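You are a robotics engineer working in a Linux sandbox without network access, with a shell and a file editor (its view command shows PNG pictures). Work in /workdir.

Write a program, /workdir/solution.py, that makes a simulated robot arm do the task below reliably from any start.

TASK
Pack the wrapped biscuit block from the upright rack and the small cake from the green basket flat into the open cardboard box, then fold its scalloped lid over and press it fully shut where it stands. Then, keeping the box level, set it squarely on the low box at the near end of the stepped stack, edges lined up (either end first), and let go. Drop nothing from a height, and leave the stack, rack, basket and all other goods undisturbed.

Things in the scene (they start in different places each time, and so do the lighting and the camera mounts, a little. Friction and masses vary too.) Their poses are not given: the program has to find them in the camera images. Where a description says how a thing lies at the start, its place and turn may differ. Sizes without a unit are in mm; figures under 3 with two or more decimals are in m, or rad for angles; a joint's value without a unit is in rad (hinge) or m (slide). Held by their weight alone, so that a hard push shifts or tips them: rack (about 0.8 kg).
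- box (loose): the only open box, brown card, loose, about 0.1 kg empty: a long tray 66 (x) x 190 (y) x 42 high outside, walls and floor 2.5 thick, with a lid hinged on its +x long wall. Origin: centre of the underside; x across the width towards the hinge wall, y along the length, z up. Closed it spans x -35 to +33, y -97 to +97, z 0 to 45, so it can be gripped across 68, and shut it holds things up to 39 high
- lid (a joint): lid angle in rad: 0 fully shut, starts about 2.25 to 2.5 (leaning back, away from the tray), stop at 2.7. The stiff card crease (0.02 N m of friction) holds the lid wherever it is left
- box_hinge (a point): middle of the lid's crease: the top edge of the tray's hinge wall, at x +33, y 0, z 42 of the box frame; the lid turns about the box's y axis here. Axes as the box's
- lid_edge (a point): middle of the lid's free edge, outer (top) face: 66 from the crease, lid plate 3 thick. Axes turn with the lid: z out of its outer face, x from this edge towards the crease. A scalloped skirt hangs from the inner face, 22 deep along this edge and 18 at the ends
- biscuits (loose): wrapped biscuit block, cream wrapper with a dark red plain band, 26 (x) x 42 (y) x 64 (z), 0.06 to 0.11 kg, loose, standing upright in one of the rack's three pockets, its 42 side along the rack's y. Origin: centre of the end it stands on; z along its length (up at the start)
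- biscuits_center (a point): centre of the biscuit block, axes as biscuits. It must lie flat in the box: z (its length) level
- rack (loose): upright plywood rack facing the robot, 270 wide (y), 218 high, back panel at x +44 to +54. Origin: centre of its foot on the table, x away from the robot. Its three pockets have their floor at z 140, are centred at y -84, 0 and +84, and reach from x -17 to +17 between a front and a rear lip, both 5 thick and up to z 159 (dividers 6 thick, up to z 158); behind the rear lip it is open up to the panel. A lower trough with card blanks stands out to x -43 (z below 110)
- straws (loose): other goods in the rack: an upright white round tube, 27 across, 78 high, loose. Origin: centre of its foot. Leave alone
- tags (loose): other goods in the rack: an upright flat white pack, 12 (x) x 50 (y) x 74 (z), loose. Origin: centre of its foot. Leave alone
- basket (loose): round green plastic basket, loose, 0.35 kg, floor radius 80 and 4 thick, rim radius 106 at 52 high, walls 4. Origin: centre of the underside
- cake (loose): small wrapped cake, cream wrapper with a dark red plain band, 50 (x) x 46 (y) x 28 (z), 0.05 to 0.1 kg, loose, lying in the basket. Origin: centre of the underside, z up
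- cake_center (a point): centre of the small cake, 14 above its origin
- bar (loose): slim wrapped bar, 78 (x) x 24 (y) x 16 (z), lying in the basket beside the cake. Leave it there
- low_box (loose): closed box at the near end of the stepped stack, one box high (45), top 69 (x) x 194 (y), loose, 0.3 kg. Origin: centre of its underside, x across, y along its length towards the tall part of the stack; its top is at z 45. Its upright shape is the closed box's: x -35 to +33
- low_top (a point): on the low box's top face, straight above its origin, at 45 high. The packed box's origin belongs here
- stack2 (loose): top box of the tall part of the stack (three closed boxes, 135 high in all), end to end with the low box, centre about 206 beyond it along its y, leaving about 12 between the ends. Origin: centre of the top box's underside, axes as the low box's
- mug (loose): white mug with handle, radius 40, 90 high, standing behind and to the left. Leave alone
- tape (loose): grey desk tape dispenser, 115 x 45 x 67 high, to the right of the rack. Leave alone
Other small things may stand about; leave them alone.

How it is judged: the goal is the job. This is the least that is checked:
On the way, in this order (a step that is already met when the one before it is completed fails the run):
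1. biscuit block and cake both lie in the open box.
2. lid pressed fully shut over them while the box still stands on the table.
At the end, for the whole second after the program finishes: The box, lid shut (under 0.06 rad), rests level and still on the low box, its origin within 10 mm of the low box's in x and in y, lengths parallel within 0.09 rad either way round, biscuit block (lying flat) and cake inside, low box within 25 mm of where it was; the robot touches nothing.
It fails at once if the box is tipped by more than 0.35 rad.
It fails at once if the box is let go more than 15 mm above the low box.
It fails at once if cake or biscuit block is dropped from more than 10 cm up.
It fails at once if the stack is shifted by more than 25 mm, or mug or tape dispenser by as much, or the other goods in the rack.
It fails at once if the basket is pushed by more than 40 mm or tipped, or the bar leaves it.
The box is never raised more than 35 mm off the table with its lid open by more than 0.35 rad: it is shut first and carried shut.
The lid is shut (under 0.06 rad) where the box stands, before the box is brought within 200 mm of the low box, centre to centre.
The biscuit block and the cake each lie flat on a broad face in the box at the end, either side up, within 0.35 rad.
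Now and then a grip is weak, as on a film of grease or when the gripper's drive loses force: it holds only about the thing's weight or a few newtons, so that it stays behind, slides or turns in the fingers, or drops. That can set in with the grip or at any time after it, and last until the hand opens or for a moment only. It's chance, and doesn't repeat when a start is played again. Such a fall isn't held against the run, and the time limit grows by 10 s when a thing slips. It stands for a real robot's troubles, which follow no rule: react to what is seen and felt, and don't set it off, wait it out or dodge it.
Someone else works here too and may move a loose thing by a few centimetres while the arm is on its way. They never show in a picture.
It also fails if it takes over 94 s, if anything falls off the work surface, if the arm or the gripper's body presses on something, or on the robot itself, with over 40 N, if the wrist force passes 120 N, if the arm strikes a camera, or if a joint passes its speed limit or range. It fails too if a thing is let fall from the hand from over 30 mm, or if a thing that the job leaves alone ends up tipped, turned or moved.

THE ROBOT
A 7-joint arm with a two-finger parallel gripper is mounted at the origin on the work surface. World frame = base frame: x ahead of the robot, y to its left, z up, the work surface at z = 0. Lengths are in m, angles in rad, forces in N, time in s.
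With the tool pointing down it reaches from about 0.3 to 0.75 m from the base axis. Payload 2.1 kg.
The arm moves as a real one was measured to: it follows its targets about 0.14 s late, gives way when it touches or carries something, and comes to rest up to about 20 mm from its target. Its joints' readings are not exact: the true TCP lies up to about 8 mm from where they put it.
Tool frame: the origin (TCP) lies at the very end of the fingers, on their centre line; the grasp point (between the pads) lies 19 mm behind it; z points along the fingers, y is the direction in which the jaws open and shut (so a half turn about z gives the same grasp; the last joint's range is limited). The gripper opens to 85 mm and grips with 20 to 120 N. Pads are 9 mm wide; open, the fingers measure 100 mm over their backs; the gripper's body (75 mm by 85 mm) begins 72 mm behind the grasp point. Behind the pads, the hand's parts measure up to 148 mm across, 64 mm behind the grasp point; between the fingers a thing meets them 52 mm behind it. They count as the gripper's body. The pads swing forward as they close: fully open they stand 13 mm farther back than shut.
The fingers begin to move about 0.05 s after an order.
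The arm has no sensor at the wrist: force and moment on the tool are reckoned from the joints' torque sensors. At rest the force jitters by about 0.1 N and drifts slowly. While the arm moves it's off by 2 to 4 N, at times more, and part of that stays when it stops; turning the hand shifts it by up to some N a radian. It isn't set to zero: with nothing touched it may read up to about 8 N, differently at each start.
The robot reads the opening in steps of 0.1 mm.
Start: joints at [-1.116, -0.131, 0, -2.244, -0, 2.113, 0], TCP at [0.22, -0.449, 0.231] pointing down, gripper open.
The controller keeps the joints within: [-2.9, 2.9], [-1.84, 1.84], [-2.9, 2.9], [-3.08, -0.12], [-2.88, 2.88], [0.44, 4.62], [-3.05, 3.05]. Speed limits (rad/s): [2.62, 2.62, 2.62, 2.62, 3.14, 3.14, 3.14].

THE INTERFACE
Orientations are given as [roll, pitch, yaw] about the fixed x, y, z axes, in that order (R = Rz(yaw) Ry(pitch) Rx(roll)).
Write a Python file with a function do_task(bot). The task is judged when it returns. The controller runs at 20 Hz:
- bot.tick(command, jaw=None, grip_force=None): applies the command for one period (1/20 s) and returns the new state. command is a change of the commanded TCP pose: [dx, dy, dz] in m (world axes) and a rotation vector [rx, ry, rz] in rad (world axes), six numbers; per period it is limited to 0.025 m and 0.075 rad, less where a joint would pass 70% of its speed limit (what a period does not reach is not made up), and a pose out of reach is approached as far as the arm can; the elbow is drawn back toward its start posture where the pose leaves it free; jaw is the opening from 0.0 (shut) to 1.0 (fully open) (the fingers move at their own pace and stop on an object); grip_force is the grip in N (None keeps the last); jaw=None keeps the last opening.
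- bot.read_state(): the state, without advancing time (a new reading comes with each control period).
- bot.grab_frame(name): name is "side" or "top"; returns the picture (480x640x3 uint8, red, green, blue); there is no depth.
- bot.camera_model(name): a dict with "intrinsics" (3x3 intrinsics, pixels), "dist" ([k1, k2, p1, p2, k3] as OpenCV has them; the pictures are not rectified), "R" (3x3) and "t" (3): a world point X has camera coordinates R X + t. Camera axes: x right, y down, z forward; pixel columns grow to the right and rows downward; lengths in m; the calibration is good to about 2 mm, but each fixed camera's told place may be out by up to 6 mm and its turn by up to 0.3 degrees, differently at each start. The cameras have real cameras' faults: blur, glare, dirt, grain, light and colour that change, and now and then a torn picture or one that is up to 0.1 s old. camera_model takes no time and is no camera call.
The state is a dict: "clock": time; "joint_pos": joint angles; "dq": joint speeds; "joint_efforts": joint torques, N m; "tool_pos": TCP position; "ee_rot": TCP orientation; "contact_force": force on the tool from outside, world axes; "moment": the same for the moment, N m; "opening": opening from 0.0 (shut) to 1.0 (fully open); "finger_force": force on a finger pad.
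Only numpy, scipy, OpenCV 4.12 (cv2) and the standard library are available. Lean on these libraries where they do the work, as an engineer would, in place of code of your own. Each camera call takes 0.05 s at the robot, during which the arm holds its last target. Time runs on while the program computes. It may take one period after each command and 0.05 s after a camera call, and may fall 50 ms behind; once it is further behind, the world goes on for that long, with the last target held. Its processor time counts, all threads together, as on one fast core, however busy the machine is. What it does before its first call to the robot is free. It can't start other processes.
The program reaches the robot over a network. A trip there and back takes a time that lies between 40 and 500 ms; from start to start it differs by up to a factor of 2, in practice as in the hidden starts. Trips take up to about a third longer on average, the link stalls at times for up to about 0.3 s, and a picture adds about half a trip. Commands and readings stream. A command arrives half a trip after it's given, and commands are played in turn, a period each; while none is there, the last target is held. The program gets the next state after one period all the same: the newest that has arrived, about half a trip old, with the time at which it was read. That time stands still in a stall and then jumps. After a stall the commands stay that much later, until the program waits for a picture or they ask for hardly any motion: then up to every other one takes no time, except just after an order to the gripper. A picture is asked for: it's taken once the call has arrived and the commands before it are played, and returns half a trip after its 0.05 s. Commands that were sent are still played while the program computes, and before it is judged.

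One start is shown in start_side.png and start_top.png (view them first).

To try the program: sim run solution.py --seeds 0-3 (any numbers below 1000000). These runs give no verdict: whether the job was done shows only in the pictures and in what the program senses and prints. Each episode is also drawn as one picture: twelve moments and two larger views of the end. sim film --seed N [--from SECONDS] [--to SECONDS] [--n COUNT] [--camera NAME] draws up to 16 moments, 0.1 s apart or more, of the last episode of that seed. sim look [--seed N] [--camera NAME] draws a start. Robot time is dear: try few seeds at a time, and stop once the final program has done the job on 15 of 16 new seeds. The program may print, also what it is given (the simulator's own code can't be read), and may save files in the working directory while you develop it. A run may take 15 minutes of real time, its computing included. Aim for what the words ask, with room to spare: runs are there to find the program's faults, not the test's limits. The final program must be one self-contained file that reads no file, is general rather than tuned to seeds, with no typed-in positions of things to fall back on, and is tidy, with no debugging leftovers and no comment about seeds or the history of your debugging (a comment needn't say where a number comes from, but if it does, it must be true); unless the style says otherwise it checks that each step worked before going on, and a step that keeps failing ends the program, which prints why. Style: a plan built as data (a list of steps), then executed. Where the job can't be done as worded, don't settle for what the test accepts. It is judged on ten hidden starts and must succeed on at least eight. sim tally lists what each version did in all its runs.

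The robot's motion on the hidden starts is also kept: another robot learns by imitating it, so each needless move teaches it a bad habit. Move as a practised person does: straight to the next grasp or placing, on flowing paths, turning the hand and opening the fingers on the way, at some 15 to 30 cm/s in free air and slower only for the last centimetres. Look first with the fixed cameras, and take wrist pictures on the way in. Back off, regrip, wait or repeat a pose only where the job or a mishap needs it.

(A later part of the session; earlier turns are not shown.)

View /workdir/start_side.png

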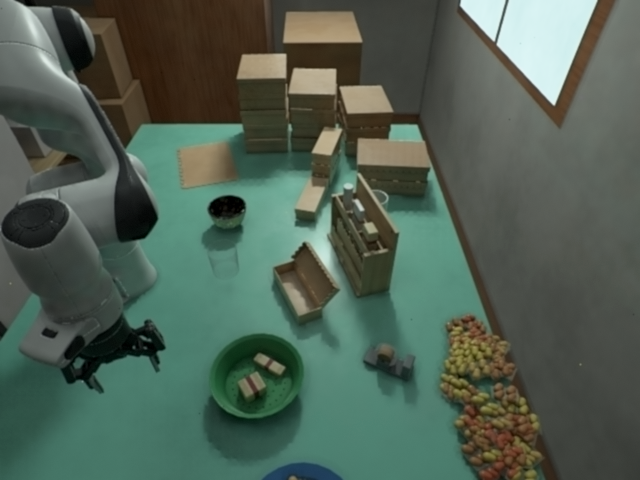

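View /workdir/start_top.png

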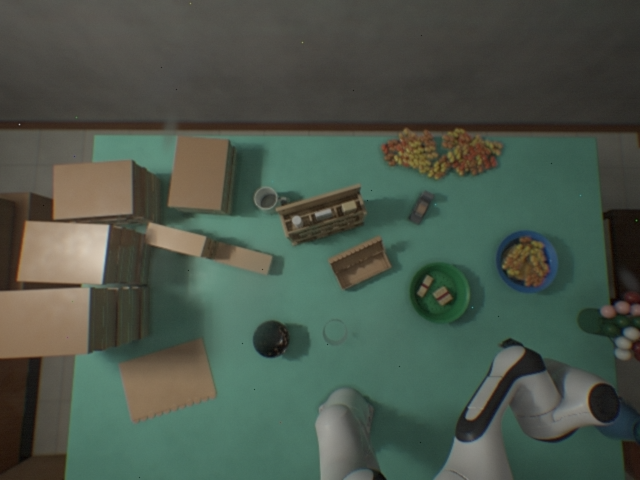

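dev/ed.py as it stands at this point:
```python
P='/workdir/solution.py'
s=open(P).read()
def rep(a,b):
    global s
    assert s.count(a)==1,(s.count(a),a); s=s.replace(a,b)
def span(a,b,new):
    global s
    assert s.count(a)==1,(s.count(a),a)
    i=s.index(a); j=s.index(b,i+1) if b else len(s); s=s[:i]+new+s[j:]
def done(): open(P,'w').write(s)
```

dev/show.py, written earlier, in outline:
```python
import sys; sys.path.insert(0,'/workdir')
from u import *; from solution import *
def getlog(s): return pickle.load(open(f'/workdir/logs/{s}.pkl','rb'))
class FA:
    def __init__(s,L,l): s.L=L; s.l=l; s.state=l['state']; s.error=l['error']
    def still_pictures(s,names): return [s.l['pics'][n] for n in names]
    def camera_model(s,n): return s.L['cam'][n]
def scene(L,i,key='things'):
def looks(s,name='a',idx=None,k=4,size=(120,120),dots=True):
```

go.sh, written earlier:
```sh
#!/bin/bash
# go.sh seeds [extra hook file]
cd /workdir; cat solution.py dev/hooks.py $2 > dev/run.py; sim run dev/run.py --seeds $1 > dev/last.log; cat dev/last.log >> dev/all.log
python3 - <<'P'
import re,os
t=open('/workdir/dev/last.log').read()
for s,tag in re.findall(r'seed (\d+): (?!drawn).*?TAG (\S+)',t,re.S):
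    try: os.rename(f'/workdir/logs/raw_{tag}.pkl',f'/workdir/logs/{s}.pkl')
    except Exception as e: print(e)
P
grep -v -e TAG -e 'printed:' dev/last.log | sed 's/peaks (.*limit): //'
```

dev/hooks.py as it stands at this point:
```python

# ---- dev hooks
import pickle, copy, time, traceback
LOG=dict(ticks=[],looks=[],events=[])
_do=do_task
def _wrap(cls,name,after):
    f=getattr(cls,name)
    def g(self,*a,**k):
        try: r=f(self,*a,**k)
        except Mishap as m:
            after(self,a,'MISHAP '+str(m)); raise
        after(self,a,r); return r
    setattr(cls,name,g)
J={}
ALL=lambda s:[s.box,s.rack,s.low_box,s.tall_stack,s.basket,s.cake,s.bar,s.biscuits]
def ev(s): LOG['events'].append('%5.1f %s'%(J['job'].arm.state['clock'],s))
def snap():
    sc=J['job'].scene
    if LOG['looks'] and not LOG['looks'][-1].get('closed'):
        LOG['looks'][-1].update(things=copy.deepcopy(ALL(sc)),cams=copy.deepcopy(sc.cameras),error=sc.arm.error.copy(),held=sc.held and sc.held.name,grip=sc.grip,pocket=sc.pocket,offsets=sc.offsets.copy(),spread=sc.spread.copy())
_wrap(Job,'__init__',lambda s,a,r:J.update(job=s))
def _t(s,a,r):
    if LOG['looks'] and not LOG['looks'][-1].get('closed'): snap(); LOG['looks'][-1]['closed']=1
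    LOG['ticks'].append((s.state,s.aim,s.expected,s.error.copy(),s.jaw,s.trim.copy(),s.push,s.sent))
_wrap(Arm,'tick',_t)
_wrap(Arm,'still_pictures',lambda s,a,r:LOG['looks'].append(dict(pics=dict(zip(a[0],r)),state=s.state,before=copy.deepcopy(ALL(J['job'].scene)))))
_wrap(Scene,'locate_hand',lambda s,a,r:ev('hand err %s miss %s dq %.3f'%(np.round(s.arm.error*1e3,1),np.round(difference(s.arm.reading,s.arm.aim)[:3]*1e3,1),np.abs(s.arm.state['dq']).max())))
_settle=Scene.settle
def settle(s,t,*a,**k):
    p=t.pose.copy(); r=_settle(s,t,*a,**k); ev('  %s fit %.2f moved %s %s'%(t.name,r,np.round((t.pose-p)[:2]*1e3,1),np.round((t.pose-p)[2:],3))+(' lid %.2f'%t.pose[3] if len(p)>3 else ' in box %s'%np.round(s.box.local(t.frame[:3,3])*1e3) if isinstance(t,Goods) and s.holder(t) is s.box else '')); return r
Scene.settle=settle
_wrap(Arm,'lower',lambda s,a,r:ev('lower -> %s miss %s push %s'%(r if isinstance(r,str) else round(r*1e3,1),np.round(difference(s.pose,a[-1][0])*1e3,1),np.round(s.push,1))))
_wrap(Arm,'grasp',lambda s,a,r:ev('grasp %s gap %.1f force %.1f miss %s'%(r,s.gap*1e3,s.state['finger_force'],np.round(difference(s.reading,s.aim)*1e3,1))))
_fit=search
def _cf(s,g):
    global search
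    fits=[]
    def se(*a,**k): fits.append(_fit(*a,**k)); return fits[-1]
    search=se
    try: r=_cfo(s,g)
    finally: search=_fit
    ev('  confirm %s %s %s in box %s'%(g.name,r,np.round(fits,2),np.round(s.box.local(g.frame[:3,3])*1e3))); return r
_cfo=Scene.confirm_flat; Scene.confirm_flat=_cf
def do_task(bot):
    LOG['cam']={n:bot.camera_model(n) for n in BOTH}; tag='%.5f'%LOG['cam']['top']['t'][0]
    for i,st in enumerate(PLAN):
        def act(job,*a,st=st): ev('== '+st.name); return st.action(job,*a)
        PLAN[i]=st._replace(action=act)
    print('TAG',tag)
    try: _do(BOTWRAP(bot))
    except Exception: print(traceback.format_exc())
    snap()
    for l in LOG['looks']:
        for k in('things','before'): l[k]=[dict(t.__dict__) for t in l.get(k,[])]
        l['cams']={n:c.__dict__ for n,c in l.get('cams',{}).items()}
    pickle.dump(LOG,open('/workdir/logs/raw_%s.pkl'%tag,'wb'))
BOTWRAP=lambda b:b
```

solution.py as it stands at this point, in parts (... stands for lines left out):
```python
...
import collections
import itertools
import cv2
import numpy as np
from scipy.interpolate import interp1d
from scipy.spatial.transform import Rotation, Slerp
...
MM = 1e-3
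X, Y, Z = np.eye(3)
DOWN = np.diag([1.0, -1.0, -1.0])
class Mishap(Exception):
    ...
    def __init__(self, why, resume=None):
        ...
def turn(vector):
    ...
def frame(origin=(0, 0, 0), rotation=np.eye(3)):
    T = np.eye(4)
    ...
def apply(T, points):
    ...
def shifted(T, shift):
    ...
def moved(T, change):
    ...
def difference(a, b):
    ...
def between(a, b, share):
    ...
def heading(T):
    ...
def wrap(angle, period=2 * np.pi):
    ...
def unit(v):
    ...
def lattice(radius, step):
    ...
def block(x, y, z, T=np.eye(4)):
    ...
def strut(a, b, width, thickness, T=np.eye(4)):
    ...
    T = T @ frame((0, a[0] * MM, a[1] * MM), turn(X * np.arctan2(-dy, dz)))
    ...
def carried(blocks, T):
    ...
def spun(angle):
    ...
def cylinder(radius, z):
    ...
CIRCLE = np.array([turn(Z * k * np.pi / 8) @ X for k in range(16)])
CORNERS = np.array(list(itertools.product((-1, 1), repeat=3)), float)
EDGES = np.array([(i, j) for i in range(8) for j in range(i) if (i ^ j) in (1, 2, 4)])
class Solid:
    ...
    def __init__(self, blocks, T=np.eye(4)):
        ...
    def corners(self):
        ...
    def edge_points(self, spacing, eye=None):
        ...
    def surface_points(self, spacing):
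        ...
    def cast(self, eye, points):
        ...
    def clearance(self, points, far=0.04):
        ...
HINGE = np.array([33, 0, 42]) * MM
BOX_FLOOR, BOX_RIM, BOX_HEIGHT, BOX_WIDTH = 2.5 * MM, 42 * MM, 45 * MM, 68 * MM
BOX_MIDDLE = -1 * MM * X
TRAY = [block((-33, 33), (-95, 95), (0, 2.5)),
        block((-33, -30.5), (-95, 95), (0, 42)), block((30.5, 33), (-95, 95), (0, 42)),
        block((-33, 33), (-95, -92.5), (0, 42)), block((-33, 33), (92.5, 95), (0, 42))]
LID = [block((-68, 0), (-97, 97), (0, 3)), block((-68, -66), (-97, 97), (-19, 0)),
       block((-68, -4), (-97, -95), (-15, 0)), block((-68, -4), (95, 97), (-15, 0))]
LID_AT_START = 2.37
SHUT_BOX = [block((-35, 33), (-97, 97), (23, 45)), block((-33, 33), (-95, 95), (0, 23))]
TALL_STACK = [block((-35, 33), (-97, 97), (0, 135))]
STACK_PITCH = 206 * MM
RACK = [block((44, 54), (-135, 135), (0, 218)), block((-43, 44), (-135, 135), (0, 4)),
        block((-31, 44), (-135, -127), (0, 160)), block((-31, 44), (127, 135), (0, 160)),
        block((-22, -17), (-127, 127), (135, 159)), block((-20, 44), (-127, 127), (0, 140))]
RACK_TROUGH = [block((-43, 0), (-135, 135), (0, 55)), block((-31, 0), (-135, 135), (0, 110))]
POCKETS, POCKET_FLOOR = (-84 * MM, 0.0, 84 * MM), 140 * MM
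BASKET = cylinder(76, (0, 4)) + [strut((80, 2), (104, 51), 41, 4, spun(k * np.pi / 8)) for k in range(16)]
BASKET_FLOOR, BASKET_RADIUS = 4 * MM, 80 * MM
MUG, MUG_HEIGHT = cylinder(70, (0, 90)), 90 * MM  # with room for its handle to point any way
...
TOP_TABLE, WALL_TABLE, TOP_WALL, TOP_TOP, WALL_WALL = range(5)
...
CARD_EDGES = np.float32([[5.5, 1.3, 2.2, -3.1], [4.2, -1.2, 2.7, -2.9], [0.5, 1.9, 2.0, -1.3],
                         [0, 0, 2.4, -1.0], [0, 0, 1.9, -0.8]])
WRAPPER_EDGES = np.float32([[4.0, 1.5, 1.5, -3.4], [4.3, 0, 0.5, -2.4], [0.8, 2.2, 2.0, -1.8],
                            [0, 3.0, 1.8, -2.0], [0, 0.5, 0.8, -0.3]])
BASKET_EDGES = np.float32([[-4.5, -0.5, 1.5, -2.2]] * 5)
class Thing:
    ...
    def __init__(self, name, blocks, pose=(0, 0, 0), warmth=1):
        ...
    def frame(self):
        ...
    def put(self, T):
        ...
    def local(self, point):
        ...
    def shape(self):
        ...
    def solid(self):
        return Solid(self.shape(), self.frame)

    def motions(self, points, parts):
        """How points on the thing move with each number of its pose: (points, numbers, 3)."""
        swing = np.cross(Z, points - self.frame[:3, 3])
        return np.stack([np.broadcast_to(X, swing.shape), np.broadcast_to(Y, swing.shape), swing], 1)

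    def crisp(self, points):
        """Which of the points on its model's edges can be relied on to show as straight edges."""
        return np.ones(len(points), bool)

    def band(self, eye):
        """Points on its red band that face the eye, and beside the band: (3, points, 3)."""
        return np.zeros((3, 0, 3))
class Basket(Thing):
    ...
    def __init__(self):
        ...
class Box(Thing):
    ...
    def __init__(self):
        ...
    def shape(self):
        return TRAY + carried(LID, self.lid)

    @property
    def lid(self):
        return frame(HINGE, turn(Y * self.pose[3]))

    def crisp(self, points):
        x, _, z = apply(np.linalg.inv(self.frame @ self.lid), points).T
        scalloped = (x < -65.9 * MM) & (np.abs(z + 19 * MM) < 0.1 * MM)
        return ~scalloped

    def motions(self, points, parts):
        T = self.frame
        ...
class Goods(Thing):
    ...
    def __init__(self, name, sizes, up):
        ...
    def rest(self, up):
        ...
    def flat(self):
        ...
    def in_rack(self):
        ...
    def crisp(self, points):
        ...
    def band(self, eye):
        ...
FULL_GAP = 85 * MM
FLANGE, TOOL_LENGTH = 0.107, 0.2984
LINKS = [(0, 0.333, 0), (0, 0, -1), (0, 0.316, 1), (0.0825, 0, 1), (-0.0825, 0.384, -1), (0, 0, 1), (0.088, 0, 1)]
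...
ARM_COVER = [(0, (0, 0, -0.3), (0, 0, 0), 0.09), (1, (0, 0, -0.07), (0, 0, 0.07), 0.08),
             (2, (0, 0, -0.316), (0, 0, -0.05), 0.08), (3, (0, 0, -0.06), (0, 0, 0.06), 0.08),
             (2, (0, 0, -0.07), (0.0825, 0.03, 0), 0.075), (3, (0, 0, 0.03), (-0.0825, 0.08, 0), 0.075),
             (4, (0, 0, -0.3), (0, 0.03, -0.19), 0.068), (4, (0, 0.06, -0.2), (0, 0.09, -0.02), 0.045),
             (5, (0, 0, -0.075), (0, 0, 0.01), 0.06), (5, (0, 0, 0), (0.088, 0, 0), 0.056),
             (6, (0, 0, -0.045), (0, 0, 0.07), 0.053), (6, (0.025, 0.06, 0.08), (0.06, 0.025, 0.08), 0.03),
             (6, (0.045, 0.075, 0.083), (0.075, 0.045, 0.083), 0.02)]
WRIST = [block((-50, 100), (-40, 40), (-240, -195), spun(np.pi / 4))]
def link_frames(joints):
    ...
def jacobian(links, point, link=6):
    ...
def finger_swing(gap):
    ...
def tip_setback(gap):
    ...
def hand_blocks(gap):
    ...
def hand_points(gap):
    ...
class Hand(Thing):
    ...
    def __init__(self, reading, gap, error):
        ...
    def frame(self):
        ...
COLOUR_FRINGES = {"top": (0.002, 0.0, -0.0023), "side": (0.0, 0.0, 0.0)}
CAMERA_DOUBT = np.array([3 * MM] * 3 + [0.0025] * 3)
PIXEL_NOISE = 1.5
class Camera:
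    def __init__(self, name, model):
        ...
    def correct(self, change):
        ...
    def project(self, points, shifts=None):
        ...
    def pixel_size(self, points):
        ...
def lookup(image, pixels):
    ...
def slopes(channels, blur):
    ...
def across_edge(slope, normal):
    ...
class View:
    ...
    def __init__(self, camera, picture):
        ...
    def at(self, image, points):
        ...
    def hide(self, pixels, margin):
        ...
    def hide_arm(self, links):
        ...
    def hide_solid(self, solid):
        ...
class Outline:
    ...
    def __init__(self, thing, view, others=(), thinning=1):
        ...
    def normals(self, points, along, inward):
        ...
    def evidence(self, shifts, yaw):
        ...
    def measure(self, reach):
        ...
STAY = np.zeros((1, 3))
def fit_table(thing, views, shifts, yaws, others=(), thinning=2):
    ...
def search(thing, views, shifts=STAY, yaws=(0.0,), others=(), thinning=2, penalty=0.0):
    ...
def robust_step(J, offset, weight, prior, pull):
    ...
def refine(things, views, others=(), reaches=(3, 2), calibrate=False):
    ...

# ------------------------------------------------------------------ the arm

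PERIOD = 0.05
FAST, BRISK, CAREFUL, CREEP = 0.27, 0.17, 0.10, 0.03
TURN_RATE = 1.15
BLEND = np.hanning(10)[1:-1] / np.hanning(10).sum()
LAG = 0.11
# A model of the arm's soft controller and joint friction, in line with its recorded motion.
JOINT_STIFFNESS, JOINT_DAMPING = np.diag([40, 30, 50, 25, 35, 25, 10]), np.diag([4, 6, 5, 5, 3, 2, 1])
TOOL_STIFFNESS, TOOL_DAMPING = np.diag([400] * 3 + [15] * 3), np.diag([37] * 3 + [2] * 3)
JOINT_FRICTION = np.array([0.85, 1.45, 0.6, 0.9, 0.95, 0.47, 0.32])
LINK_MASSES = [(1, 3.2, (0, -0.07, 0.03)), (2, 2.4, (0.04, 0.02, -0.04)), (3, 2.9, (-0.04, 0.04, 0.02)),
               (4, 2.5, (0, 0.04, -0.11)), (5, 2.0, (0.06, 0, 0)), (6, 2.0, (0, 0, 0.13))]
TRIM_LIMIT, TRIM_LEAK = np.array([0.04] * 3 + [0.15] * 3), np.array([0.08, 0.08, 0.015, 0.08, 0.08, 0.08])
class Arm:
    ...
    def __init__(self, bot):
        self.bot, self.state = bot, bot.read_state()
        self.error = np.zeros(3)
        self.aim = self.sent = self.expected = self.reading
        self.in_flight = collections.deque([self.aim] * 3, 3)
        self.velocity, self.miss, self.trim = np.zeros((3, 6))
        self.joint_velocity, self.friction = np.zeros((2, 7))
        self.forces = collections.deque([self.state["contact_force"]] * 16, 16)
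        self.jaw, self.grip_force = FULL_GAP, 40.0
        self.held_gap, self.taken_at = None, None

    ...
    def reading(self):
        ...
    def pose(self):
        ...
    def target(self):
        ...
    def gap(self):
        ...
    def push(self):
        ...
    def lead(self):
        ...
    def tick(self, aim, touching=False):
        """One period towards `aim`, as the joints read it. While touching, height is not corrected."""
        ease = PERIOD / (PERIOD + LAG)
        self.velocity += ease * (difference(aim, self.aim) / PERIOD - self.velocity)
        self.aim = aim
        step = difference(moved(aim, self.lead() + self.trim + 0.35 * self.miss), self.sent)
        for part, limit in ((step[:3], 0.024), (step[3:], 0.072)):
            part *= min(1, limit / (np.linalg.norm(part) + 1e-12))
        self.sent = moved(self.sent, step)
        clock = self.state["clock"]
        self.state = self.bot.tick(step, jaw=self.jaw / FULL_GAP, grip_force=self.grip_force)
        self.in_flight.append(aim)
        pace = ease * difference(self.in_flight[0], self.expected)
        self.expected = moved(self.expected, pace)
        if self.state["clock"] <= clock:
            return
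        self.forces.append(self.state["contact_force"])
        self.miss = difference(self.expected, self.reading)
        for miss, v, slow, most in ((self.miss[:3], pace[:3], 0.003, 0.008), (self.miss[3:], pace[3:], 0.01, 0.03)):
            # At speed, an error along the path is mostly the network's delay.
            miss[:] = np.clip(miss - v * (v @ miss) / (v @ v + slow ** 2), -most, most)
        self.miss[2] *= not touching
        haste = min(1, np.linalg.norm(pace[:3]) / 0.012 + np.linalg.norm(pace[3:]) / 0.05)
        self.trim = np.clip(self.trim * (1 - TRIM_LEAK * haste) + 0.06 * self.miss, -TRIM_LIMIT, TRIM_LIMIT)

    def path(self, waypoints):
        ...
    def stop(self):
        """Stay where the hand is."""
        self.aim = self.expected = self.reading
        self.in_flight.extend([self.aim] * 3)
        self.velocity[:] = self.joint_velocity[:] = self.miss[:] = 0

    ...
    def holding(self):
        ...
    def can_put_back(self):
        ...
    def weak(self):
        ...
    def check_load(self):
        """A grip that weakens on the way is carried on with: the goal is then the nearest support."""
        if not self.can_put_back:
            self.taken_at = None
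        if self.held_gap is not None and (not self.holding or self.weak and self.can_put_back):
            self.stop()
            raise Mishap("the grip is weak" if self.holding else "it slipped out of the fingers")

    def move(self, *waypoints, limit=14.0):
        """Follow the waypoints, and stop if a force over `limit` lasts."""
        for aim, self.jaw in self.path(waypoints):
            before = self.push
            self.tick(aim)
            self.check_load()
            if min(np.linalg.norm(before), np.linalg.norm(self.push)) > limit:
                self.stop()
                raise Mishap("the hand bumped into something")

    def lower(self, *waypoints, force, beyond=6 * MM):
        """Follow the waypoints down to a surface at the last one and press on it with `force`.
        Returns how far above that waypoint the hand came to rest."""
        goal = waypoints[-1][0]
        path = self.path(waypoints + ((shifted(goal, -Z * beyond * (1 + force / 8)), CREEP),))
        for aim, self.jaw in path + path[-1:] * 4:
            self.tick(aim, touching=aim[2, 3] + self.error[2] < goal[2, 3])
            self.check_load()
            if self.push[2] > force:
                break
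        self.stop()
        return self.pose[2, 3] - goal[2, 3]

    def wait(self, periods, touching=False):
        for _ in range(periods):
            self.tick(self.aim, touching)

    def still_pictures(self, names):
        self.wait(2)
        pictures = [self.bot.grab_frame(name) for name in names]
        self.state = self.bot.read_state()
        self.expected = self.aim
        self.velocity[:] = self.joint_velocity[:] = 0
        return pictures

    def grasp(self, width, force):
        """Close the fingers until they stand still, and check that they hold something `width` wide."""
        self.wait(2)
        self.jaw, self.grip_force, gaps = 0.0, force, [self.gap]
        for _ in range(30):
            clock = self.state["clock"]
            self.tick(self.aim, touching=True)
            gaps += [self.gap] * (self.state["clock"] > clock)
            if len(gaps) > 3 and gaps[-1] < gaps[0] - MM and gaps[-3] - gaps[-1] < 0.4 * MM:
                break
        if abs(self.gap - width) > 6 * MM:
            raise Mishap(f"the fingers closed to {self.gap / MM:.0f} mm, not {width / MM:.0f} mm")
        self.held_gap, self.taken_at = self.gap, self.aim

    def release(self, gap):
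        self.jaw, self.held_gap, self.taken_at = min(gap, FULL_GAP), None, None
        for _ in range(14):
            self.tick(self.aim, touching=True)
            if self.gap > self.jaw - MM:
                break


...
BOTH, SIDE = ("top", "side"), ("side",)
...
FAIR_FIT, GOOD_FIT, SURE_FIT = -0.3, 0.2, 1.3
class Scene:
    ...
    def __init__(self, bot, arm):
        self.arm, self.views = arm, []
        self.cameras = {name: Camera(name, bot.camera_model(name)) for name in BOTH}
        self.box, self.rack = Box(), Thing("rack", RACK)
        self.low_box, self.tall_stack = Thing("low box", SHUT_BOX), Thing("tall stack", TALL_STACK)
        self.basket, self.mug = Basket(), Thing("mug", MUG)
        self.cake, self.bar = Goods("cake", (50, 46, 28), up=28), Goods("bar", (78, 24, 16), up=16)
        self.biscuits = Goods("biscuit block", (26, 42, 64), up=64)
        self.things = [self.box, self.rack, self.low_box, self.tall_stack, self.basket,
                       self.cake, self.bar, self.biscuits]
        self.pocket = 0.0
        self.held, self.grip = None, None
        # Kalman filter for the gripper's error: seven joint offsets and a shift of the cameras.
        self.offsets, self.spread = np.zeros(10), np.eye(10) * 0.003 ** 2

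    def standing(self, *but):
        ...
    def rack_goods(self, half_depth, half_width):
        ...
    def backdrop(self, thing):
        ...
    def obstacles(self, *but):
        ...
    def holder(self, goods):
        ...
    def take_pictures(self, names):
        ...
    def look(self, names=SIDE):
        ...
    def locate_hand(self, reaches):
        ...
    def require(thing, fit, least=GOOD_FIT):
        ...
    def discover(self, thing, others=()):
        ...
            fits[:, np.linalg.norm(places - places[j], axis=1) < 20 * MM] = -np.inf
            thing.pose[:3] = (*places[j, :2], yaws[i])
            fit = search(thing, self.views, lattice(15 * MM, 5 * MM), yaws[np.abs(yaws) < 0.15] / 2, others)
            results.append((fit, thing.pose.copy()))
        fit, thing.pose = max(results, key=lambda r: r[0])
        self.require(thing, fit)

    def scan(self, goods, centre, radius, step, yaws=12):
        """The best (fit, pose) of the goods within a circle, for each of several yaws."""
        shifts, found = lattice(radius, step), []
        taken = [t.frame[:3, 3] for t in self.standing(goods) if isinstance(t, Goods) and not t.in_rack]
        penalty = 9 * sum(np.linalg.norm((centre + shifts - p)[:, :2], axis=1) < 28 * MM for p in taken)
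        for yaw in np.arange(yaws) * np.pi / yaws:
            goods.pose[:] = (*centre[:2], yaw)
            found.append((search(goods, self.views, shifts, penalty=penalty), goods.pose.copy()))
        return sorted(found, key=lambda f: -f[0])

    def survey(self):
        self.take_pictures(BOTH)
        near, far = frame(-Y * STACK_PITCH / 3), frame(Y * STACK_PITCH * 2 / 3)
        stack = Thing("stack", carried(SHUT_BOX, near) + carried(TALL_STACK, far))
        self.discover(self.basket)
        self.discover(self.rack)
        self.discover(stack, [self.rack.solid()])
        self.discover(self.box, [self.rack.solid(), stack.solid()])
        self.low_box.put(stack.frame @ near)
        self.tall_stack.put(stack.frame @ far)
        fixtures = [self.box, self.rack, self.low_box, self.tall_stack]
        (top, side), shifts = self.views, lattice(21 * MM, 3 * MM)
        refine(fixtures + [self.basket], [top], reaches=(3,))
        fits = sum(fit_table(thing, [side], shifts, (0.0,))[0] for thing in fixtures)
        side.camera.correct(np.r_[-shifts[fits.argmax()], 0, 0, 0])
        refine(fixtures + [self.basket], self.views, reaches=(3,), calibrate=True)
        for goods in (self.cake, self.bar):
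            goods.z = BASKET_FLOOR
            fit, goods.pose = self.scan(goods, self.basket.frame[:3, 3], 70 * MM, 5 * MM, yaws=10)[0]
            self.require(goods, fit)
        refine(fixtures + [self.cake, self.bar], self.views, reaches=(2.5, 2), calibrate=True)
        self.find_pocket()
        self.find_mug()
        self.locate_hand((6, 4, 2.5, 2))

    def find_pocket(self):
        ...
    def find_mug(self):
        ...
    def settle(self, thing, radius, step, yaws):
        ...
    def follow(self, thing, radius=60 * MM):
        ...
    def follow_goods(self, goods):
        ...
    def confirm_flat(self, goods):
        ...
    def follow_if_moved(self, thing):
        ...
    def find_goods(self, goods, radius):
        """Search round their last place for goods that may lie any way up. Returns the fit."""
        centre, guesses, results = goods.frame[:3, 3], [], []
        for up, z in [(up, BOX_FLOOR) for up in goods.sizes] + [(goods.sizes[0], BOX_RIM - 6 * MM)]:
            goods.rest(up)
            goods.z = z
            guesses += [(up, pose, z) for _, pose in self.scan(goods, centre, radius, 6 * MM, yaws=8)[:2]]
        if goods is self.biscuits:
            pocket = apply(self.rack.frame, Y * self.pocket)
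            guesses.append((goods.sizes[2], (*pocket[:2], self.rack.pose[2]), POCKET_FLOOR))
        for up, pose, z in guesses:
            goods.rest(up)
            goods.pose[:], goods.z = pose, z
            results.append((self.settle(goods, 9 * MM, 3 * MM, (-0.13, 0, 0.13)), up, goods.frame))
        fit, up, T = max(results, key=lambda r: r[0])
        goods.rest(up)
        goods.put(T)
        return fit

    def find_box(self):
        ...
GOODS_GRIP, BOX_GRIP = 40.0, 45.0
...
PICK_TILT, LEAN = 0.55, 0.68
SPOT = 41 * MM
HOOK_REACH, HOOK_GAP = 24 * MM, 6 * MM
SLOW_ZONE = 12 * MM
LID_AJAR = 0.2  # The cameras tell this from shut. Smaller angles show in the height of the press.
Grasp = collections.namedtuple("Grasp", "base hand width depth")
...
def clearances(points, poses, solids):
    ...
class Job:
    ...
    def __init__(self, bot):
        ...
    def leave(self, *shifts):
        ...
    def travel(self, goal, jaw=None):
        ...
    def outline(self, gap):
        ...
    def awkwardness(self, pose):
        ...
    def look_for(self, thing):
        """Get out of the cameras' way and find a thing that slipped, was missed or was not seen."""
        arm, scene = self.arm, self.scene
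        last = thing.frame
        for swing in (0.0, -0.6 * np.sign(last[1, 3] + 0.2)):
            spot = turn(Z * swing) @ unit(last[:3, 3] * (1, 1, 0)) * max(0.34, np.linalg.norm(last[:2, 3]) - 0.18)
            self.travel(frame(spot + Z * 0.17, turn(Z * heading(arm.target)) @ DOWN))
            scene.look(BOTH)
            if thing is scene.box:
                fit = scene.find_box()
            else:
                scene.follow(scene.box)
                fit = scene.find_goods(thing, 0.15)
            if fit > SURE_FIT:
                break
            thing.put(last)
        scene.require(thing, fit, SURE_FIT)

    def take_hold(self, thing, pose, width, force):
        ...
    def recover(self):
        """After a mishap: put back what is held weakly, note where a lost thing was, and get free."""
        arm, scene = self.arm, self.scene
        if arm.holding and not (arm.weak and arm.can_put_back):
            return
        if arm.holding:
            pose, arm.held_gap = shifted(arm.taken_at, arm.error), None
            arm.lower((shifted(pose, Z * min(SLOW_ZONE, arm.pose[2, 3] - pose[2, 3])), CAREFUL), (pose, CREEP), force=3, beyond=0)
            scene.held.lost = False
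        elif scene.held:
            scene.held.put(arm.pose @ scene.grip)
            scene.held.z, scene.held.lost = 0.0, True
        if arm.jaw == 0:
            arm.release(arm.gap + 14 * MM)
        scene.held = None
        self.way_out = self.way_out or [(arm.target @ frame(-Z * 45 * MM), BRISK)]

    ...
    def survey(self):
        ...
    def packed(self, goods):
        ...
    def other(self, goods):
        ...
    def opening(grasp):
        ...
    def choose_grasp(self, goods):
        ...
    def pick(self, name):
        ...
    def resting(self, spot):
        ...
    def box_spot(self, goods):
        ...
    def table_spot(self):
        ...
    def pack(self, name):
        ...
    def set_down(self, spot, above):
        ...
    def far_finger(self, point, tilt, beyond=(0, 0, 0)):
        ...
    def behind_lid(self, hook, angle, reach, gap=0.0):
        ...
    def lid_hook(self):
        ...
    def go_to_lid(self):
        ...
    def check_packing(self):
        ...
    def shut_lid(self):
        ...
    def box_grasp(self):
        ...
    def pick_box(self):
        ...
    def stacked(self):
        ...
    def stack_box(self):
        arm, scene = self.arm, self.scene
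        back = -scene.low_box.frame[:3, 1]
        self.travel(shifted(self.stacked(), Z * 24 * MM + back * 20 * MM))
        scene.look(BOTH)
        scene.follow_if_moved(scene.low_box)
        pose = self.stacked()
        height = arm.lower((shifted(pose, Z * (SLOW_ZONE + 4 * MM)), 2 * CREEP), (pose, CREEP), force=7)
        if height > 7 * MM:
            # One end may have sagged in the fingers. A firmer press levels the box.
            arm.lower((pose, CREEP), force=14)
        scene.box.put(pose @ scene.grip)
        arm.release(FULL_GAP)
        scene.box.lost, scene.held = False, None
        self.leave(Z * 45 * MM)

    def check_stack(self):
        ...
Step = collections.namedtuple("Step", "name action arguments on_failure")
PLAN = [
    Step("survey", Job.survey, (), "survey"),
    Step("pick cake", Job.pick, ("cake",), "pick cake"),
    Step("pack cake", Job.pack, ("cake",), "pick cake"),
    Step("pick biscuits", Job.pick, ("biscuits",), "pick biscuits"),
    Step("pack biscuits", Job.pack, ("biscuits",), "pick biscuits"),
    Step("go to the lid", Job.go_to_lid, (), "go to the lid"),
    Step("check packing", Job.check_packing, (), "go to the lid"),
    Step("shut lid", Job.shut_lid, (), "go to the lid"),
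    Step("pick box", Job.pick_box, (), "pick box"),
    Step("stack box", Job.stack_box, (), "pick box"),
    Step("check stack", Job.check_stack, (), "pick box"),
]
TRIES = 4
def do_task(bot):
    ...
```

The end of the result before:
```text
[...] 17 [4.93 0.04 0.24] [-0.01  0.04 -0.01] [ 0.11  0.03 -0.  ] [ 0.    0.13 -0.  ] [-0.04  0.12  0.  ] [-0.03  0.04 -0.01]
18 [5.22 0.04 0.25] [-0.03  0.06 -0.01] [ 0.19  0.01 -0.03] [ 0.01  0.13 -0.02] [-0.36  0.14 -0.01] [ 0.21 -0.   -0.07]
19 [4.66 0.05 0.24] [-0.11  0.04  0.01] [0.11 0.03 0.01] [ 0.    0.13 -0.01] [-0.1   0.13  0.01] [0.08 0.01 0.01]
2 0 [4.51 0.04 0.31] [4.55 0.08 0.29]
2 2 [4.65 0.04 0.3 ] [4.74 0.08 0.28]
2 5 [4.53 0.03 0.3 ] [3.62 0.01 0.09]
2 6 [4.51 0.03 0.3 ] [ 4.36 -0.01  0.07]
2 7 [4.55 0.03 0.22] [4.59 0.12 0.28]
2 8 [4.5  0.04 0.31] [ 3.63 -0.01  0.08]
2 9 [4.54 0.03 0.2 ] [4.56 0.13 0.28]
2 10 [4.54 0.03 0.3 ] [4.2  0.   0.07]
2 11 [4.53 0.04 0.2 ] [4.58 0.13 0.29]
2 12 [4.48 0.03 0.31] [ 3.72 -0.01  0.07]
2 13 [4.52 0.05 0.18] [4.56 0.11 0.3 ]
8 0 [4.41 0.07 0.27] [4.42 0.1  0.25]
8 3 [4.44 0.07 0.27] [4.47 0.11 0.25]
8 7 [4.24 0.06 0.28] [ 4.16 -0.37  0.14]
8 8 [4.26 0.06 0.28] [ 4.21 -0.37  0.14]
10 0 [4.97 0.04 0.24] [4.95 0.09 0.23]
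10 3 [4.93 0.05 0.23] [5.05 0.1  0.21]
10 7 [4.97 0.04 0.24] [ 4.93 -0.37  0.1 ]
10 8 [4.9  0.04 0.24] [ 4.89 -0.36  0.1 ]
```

```bash
cd /workdir/dev && export OMP_NUM_THREADS=1 OPENBLAS_NUM_THREADS=1 && cp ../solution.py v3.py && cat > e.py <<'E'
from ed import *
rep('''        self.aim = self.sent = self.expected = self.reading
        self.in_flight = collections.deque([self.aim] * 3, 3)
''','''        self.aim = self.sent = self.expected = self.reading
        self.aims = collections.deque([self.aim] * 12, 12)
        self.stalled, self.backlog = False, 0
''')
rep('''LAG = 0.11
''','''LAG, PERIODS_IN_FLIGHT = 0.11, 3
''')
rep('''        self.in_flight.append(aim)
        pace = ease * difference(self.in_flight[0], self.expected)
        self.expected = moved(self.expected, pace)
        if self.state["clock"] <= clock:
            return
''','''        self.aims.append(aim)
        periods = (self.state["clock"] - clock) / PERIOD
        if self.stalled:
            # After a stall of the link, commands are played that much later until the next picture.
            self.backlog = min(max(self.backlog, round(periods) - 1), 8)
        self.stalled = periods < 0.3
        if self.stalled:
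            return
        pace = ease * difference(self.aims[-PERIODS_IN_FLIGHT - self.backlog], self.expected)
        self.expected = moved(self.expected, pace)
''')
rep('''        self.in_flight.extend([self.aim] * 3)
''','''        self.aims.extend([self.aim] * len(self.aims))
''')
rep('''            self.stop()
            raise Mishap("the grip is weak"''','''            raise Mishap("the grip is weak"''')
rep('''        for aim, self.jaw in path + path[-1:] * 4:
            self.tick(aim, touching=aim[2, 3] + self.error[2] < goal[2, 3])
            self.check_load()
            if self.push[2] > force:
                break
''','''        for count in itertools.count():
            aim, self.jaw = path[min(count, len(path) - 1)]
            self.tick(aim, touching=aim[2, 3] + self.error[2] < goal[2, 3])
            self.check_load()
            if self.push[2] > force or count > len(path) + 2 + self.backlog and not self.stalled:
                break
''')
rep('''        self.expected = self.aim
        self.velocity[:] = self.joint_velocity[:] = 0
''','''        self.expected, self.stalled, self.backlog = self.aim, False, 0
        self.aims.extend([self.aim] * len(self.aims))
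        self.velocity[:] = self.joint_velocity[:] = 0
''')
rep('''            clock = self.state["clock"]
            self.tick(self.aim, touching=True)
            gaps += [self.gap] * (self.state["clock"] > clock)
''','''            self.tick(self.aim, touching=True)
            gaps += [] if self.stalled else [self.gap]
''')
rep('''        for _ in range(14):
            self.tick(self.aim, touching=True)
            if self.gap > self.jaw - MM:''','''        for _ in range(24):
            self.tick(self.aim, touching=True)
            if self.gap > self.jaw - MM:''')
rep('''    def wait(self, periods, touching=False):
        for _ in range(periods):
            self.tick(self.aim, touching)
''','''    def wait(self, periods):
        for _ in range(periods):
            self.tick(self.aim)
''')
rep('arm.pose[2, 3] - pose[2, 3])), CAREFUL), (pose, CREEP), force=3, beyond=0)','arm.target[2, 3] - pose[2, 3])), CAREFUL),\n                      (pose, CREEP), force=3, beyond=0)')
# cream
rep('''    def crisp(self, points):
        return points[:, 2] > (self.z''','''    def top_points(self):
        """Points on its upper face, clear of the band."""
        return apply(self.frame, self.extent * [(x, y, 1) for x in (-0.25, 0.25) for y in (-0.25, 0.25)])

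    def crisp(self, points):
        return points[:, 2] > (self.z''')
rep('''        self.pocket = 0.0
''','''        self.pocket, self.wrapper = 0.0, None
''')
rep('''        self.find_pocket()
        self.find_mug()
''','''        self.wrapper = [np.median(top.at(image, self.cake.top_points())) for image in (top.bright, top.warm)]
        self.find_pocket()
        self.find_mug()
''')
rep('''    def scan(self, goods, centre''','''    def wrapped(self, goods, shifts=STAY):
        """Log-odds from the wrapper's colour showing on top of the goods, moved by each shift."""
        if self.wrapper is None:
            return np.zeros(len(shifts))
        top, (bright, warm) = self.views[0], self.wrapper
        pixels = top.camera.project(goods.top_points(), shifts)
        odds = np.minimum(1.8 - np.abs(lookup(top.warm, pixels) - warm) / 0.035, 2 + (lookup(top.bright, pixels) - bright) / 0.2)
        return (np.clip(odds, -1.2, 1.2) * lookup(top.clear, pixels)).mean(1)

    def scan(self, goods, centre''')
rep('''            found.append((search(goods, self.views, shifts, penalty=penalty), goods.pose.copy()))''',
'''            fit = search(goods, self.views, shifts, penalty=penalty - self.wrapped(goods, shifts))
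            found.append((fit + self.wrapped(goods)[0], goods.pose.copy()))''')
rep('''            results.append((self.settle(goods, 9 * MM, 3 * MM, (-0.13, 0, 0.13)), up, goods.frame))''',
'''            fit = self.settle(goods, 9 * MM, 3 * MM, (-0.13, 0, 0.13))
            results.append((fit + self.wrapped(goods)[0], up, goods.frame))''')
span('''        """Get out of the cameras' way and find''','''            scene.look(BOTH)
            if thing is scene.box''','''        """Find a thing that slipped, was missed or was not seen, drawing back if the arm hides it."""
        arm, scene = self.arm, self.scene
        last, here = thing.frame, self.way_out[-1][0] if self.way_out else arm.target
        nearer = unit(last[:3, 3] * (1, 1, 0)) * 0.34 + Z * 0.18
        upright = turn(Z * heading(here)) @ DOWN
        for pose in (here, frame(nearer, upright), frame(turn(-Z * 0.6 * np.sign(nearer[1] + 0.1)) @ nearer, upright)):
            self.travel(pose)
''')
done()
E
python3 e.py; cat > t10.py <<'E'
from show import *
def prep(L,i):
    s0=scene(L,0); top=s0.views[0]; w=[np.median(top.at(im,s0.cake.top_points())) for im in (top.bright,top.warm)]
    sc=scene(L,i,'before'); sc.wrapper=w; sc.locate_hand((2,)); return sc
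import time
L=getlog(2)
_s=Scene.settle
def st(s,t,*a):
    r=_s(s,t,*a)
    if isinstance(t,Goods): print('     %.2f %+.2f'%(r,s.wrapped(t)[0]),t.up,t.z,np.round(s.box.local(t.frame[:3,3])*1e3))
    return r
Scene.settle=st
for i,n in ((2,'cake'),(5,'biscuits'),(6,'biscuits'),(7,'biscuits'),(9,'biscuits')):
    sc=prep(L,i); sc.follow(sc.box); g=getattr(sc,n); t=time.process_time(); f=sc.find_goods(g,.15); print(i,n,f,g.up,g.z,sc.box.local(g.frame[:3,3]),time.process_time()-t)
E
python3 t10.py
```

```text
     4.47 +1.20 28 0.0025 [-97. -68.   2.]
     4.45 +1.18 28 0.0025 [-97. -68.   2.]
     0.87 +1.08 46 0.0025 [-95. -64.   2.]
     0.02 +1.16 46 0.0025 [-99. -63.   2.]
     0.77 +1.13 50 0.0025 [-98. -64.   2.]
     0.74 -0.25 50 0.0025 [-96. -74.   2.]
     -0.41 +1.20 28 0.036000000000000004 [-101.  -61.   36.]
     -0.35 +1.20 28 0.036000000000000004 [-101.  -61.   36.]
2 cake 5.67313061326237 28 0.0025 [-0.097 -0.068  0.003] 0.9052961370000001
     -0.05 +0.00 26 0.0025 [ 50. -10.   2.]
     -0.03 +0.00 26 0.0025 [ 40. -28.   2.]
     -0.51 +0.00 42 0.0025 [-12.  70.   2.]
     -1.14 +0.00 42 0.0025 [-19.  66.   2.]
     -0.44 +0.00 64 0.0025 [-7. 87.  2.]
     -0.22 +0.00 64 0.0025 [ 9. 87.  2.]
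     -0.66 +0.00 26 0.036000000000000004 [ 56. -30.  36.]
     -0.87 +0.00 26 0.036000000000000004 [ 3. 50. 36.]
     2.62 +1.15 64 0.14 [113. 114. 140.]
5 biscuits 3.7679713512289115 64 0.14 [0.113 0.114 0.14 ] 1.059523903
     -1.32 +0.00 26 0.0025 [-14. -17.   2.]
     -0.14 +0.00 26 0.0025 [-24. -18.   2.]
     -1.53 +0.00 42 0.0025 [-16.  33.   2.]
     -0.03 +0.00 42 0.0025 [-20. -27.   2.]
     -0.24 +0.31 64 0.0025 [-12.  77.   2.]
     0.33 +0.59 64 0.0025 [-9. 66.  2.]
     -1.24 +0.00 26 0.036000000000000004 [-5. 63. 36.]
     -1.96 -0.21 26 0.036000000000000004 [13. 74. 36.]
     -1.12 +0.41 64 0.14 [139. 103. 140.]
6 biscuits 0.9252755006154378 64 0.0025 [-0.009  0.066  0.003] 0.990492304
     -2.15 +0.38 26 0.0025 [-5. 75.  2.]
     -1.33 -0.64 26 0.0025 [-11. -13.   2.]
     -0.08 +0.12 42 0.0025 [16. 78.  2.]
     -0.81 +0.29 42 0.0025 [15. 67.  2.]
     0.71 +1.20 64 0.0025 [-9. 66.  2.]
     0.17 +1.11 64 0.0025 [-16.  65.   2.]
     -0.47 +0.06 26 0.036000000000000004 [15. 72. 36.]
     -1.75 +0.20 26 0.036000000000000004 [-4. 66. 36.]
     -1.20 +0.37 64 0.14 [139. 105. 140.]
7 biscuits 1.9096382230015125 64 0.0025 [-0.009  0.066  0.003] 1.1187613220000001
     -1.72 +0.86 26 0.0025 [-9. 66.  2.]
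     -0.16 +0.13 26 0.0025 [121.  77.   2.]
     0.57 +0.06 42 0.0025 [17. 78.  2.]
     -0.82 +0.09 42 0.0025 [-16.  39.   2.]
     0.68 +1.18 64 0.0025 [-10.  66.   2.]
     0.89 +1.18 64 0.0025 [-10.  66.   2.]
     -0.29 -0.24 26 0.036000000000000004 [16. 72. 36.]
     -2.05 +0.00 26 0.036000000000000004 [-4. 65. 36.]
     -1.33 +0.25 64 0.14 [137. 106. 140.]
9 biscuits 2.0728312398566575 64 0.0025 [-0.01   0.066  0.003] 1.0336685990000003
```

```bash
cd /workdir/dev && export OMP_NUM_THREADS=1 OPENBLAS_NUM_THREADS=1 && cat > e.py <<'E'
from ed import *
rep('''        self.aim = self.sent = self.expected = self.reading
        self.aims = collections.deque([self.aim] * 12, 12)
''','''        self.aim = self.sent = self.reading
        self.track = collections.deque([self.aim] * 12, 12)
''')
rep('''        self.aims.append(aim)
''','''        self.track.append(between(self.track[-1], aim, ease))
''')
span('''        pace = ease * difference(self.aims''','''        for miss, v, slow''','''        self.forces.append(self.state["contact_force"])
        late = PERIODS_IN_FLIGHT + self.backlog
        self.miss = difference(self.track[-late], self.reading)
        pace = difference(self.track[-late], self.track[-late - 1])
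''')
rep('''        self.aim = self.expected = self.reading
        self.aims.extend([self.aim] * len(self.aims))
        self.velocity[:] = self.joint_velocity[:] = self.miss[:] = 0
''','''        self.aim = self.reading
        self.come_to_rest()

    def come_to_rest(self):
        self.track.extend([self.aim] * len(self.track))
        self.velocity[:] = self.joint_velocity[:] = self.miss[:] = 0
''')
rep('''        self.expected, self.stalled, self.backlog = self.aim, False, 0
        self.aims.extend([self.aim] * len(self.aims))
        self.velocity[:] = self.joint_velocity[:] = 0
''','''        self.stalled, self.backlog = False, 0
        self.come_to_rest()
''')
done()
E
python3 e.py; sed -i 's/s.aim,s.expected,/s.aim,s.track[-PERIODS_IN_FLIGHT-s.backlog],/' hooks.py
(cat inj.py; echo "FAULTS=[('biscuit block',lambda d,j:j.arm.aim[2,3]>j.arm.taken_at[2,3]+.0005 if j.arm.taken_at is not None else 0),('biscuit block',lambda d,j:hz(d)>.1 and d[2]<-.07),('box',lambda d,j:hz(d)>.08)]") > i1.py
./go.sh 4 dev/i1.py; python3 show.py 4 | grep -v 'biscuit block fit -'
```

```text
seed 4: ran (45.23 s, 2.93 s of it while the program computed)
  {'wrist_N': 15.95, 'joint_speed': 0.71}
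    12.9 s, pack biscuits: the grip is weak
    19.4 s, pack biscuits: it slipped out of the fingers
    24.4 s, pick biscuits: the hand bumped into something
    34.1 s, pack biscuits: it stood on a narrow side, and had to be laid flat on the table first
    35.4 s, pick biscuits: the biscuit block is not to be seen (fit -0.96)
    39.6 s, pick biscuits: the biscuit block is not to be seen (fit -0.22)
    43.9 s, pick biscuits: the biscuit block is not to be seen (fit -0.26)
    giving up: 'pick biscuits' failed 4 times
seed 4 drawn, picture: /workdir/pics/film_31_4.png
1 run
seed 4
  0.0 == survey
  0.3 hand err [-6.1 -2.3 -0.9] miss [-0. -0.  0.] dq 0.002
  0.3 == pick cake
  2.9 hand err [-9.  -3.  -2.6] miss [ 0.5 -0.  -3.6] dq 0.138
  2.9   bar fit 3.85 moved [ 0.2 -0.3] [-0.]
  2.9   cake fit 3.23 moved [ 0.5 -0.3] [-0.004]
  4.6 grasp None gap 47.9 force 42.1 miss [ 0.8 -0.9 -0.2 -3.5  1.1 -0.5]
  4.6 == pack cake
  7.7 hand err [-6.1 -4.8 -2.1] miss [-0.1  1.2 -2.1] dq 0.067
  7.7   box fit 0.94 moved [-0.8  1.2] [-0.008  0.058] lid 2.45
  9.0 lower -> 0.5 miss [-0.1 -0.6  0.5 -3.5 -0.3  3.1] push [-3.4 -1.6  5.5]
  9.2 == pick biscuits
 11.1 hand err [-6.2 -5.8 -3.3] miss [-0.3 -1.  -1.2] dq 0.010
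 11.1   rack fit 1.39 moved [-0.  -0.1] [0.]
 11.1   biscuit block fit 2.64 moved [0.1 0.9] [0.006]
 12.7 grasp None gap 40.2 force 42.2 miss [ 1.5  0.   0.2 -1.  -3.   1.1]
 12.7 == pack biscuits
 12.7 INJECT biscuit block at [0.699 0.039 0.186]
 13.4 lower -> 5.0 miss [-1.1 -0.4  5.  -1.6  0.4  0.7] push [-0.9  0.9  3.1]
 13.7 == pick biscuits
 14.8 hand err [-5.2 -6.  -2.4] miss [-3.1 -0.9 -2.5] dq 0.001
 14.8   rack fit 1.37 moved [-0. -0.] [-0.]
 14.8   biscuit block fit 2.54 moved [-1.  -0.3] [0.029]
 16.3 grasp None gap 40.0 force 41.3 miss [ 1.3  1.2  0.6  0.7 -2.9  1.2]
 16.3 == pack biscuits
 18.7 INJECT biscuit block at [0.534 0.104 0.114]
 19.1 hand err [-4.3 -7.  -2.5] miss [-0.4  1.7 -1.2] dq 0.051
 19.1   box fit 0.69 moved [-1.4 -0.9] [0.018 0.002] lid 2.46
 19.4 lower -> MISHAP it slipped out of the fingers miss [ -8.2  -0.4  63.1   1.5   3.3 -16.8] push [-0.9  0.6  0.7]
 19.8 == pick biscuits
 20.8 hand err [-3.3 -7.6 -2. ] miss [-0.8 -0.5  0.3] dq 0.006
 20.8   box fit 2.17 moved [ 3.5 -0.5] [-0.044 -0.002] lid 2.46
 20.8   biscuit block fit 3.13 moved [2.8 0.5] [0.059] in box [11. 48.  2.]
 20.8   biscuit block fit 3.08 moved [2.6 0.7] [-0.313] in box [11. 48.  2.]
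 23.4 hand err [-3.8 -7.3 -1.4] miss [0.7 3.3 2.8] dq 0.070
 23.4   box fit 2.22 moved [-0.5 -0.1] [0.007 0.009] lid 2.46
 23.4   biscuit block fit 2.59 moved [-0.3  0.1] [-0.013] in box [11. 48.  2.]
 24.4 == pick biscuits
 25.4 hand err [-3.4 -7.5 -1.1] miss [ 0.8 -0.1 -3.5] dq 0.009
 25.4   box fit 2.10 moved [1.  0.1] [-0.02  -0.013] lid 2.45
 27.3 hand err [-4.1 -5.3 -1.5] miss [ 51.8  15.1 -26.3] dq 0.010
 27.3   box fit 2.87 moved [0.5 0.3] [-0.009 -0.012] lid 2.44
 27.3   biscuit block fit 3.42 moved [2.8 0.4] [0.067] in box [11. 49.  2.]
 27.3   biscuit block fit 3.43 moved [2.7 0.3] [-0.312] in box [10. 49.  2.]
 29.3 hand err [-3.  -7.1 -0.8] miss [ 13.8   5.1 -11.5] dq 0.042
 29.3   box fit 1.96 moved [-0.6 -0.3] [0.008 0.016] lid 2.45
 29.3   biscuit block fit 2.14 moved [-0.6 -0. ] [-0.008] in box [10. 49.  2.]
 30.9 grasp None gap 62.1 force 46.1 miss [ 5.2  2.  -2.7 -4.6  1.7  6.5]
 30.9 == pack biscuits
 33.8 lower -> -3.3 miss [  44.2   -2.6   -3.3   -4.9 -194.5   36.3] push [-0.8 -2.5  5.6]
 34.1 == pick biscuits
 35.4 hand err [-3.3 -6.  -1.2] miss [39.4 -1.7  0.6] dq 0.132
 35.4 == pick biscuits
 36.4 hand err [-3.8 -6.  -1.4] miss [38.8 -3.7 -1. ] dq 0.010
 36.4   box fit 2.34 moved [4.7 0.3] [-0.034  0.004] lid 2.46
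 36.4   biscuit block fit 0.37 moved [ 1.3 10.3] [0.005]
 36.4   biscuit block fit 0.00 moved [-1.7  6.2] [0.029]
 36.4   biscuit block fit 0.13 moved [0.8 5.6] [0.058]
 36.4   biscuit block fit 0.04 moved [3.  4.3] [0.068]
 38.1 hand err [-3.8 -4.8 -1.5] miss [42.1  1.  -7.7] dq 0.005
 38.1   box fit 2.81 moved [0.9 0.2] [-0.012 -0.021] lid 2.44
 38.1   biscuit block fit 2.05 moved [0.1 3.7] [0.063]
 38.1   biscuit block fit 2.05 moved [-0.   3.7] [-0.328]
 38.1   biscuit block fit 0.81 moved [-1.7  1.2] [0.053]
 38.1   biscuit block fit 0.36 moved [-1.5  1.4] [-0.303]
 39.6 hand err [-4.1 -6.5 -1.3] miss [ 46.9   2.9 -13.3] dq 0.035
 39.6 == pick biscuits
 40.8 hand err [-3.5 -6.3 -1.3] miss [44.8 -1.6 -5.3] dq 0.012
 40.8   box fit 1.85 moved [-0.2 -0.1] [0.002 0.002] lid 2.44
 40.8   biscuit block fit 0.01 moved [-4.1  8.6] [0.135]
 40.8   biscuit block fit 0.00 moved [-1.1  6.9] [-0.104]
 40.8   biscuit block fit 0.27 moved [1.6 6.9] [0.092]
 42.4 hand err [-3.8 -4.6 -1.5] miss [ 45.    0.6 -11.9] dq 0.006
 42.4   box fit 2.81 moved [ 0.3 -0. ] [-0.001 -0.006] lid 2.43
 42.4   biscuit block fit 2.12 moved [-0.1  0. ] [0.067]
 42.4   biscuit block fit 2.11 moved [-0.3 -0.1] [-0.321]
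 42.4   biscuit block fit 0.10 moved [-1.6 -1. ] [-0.005]
 42.4   biscuit block fit 0.84 moved [-1.8  3.6] [0.058]
 42.4   biscuit block fit 0.38 moved [-0.2  7.5] [0.04]
 43.9 hand err [-3.9 -6.4 -1.1] miss [ 47.8   5.6 -18. ] dq 0.022
```

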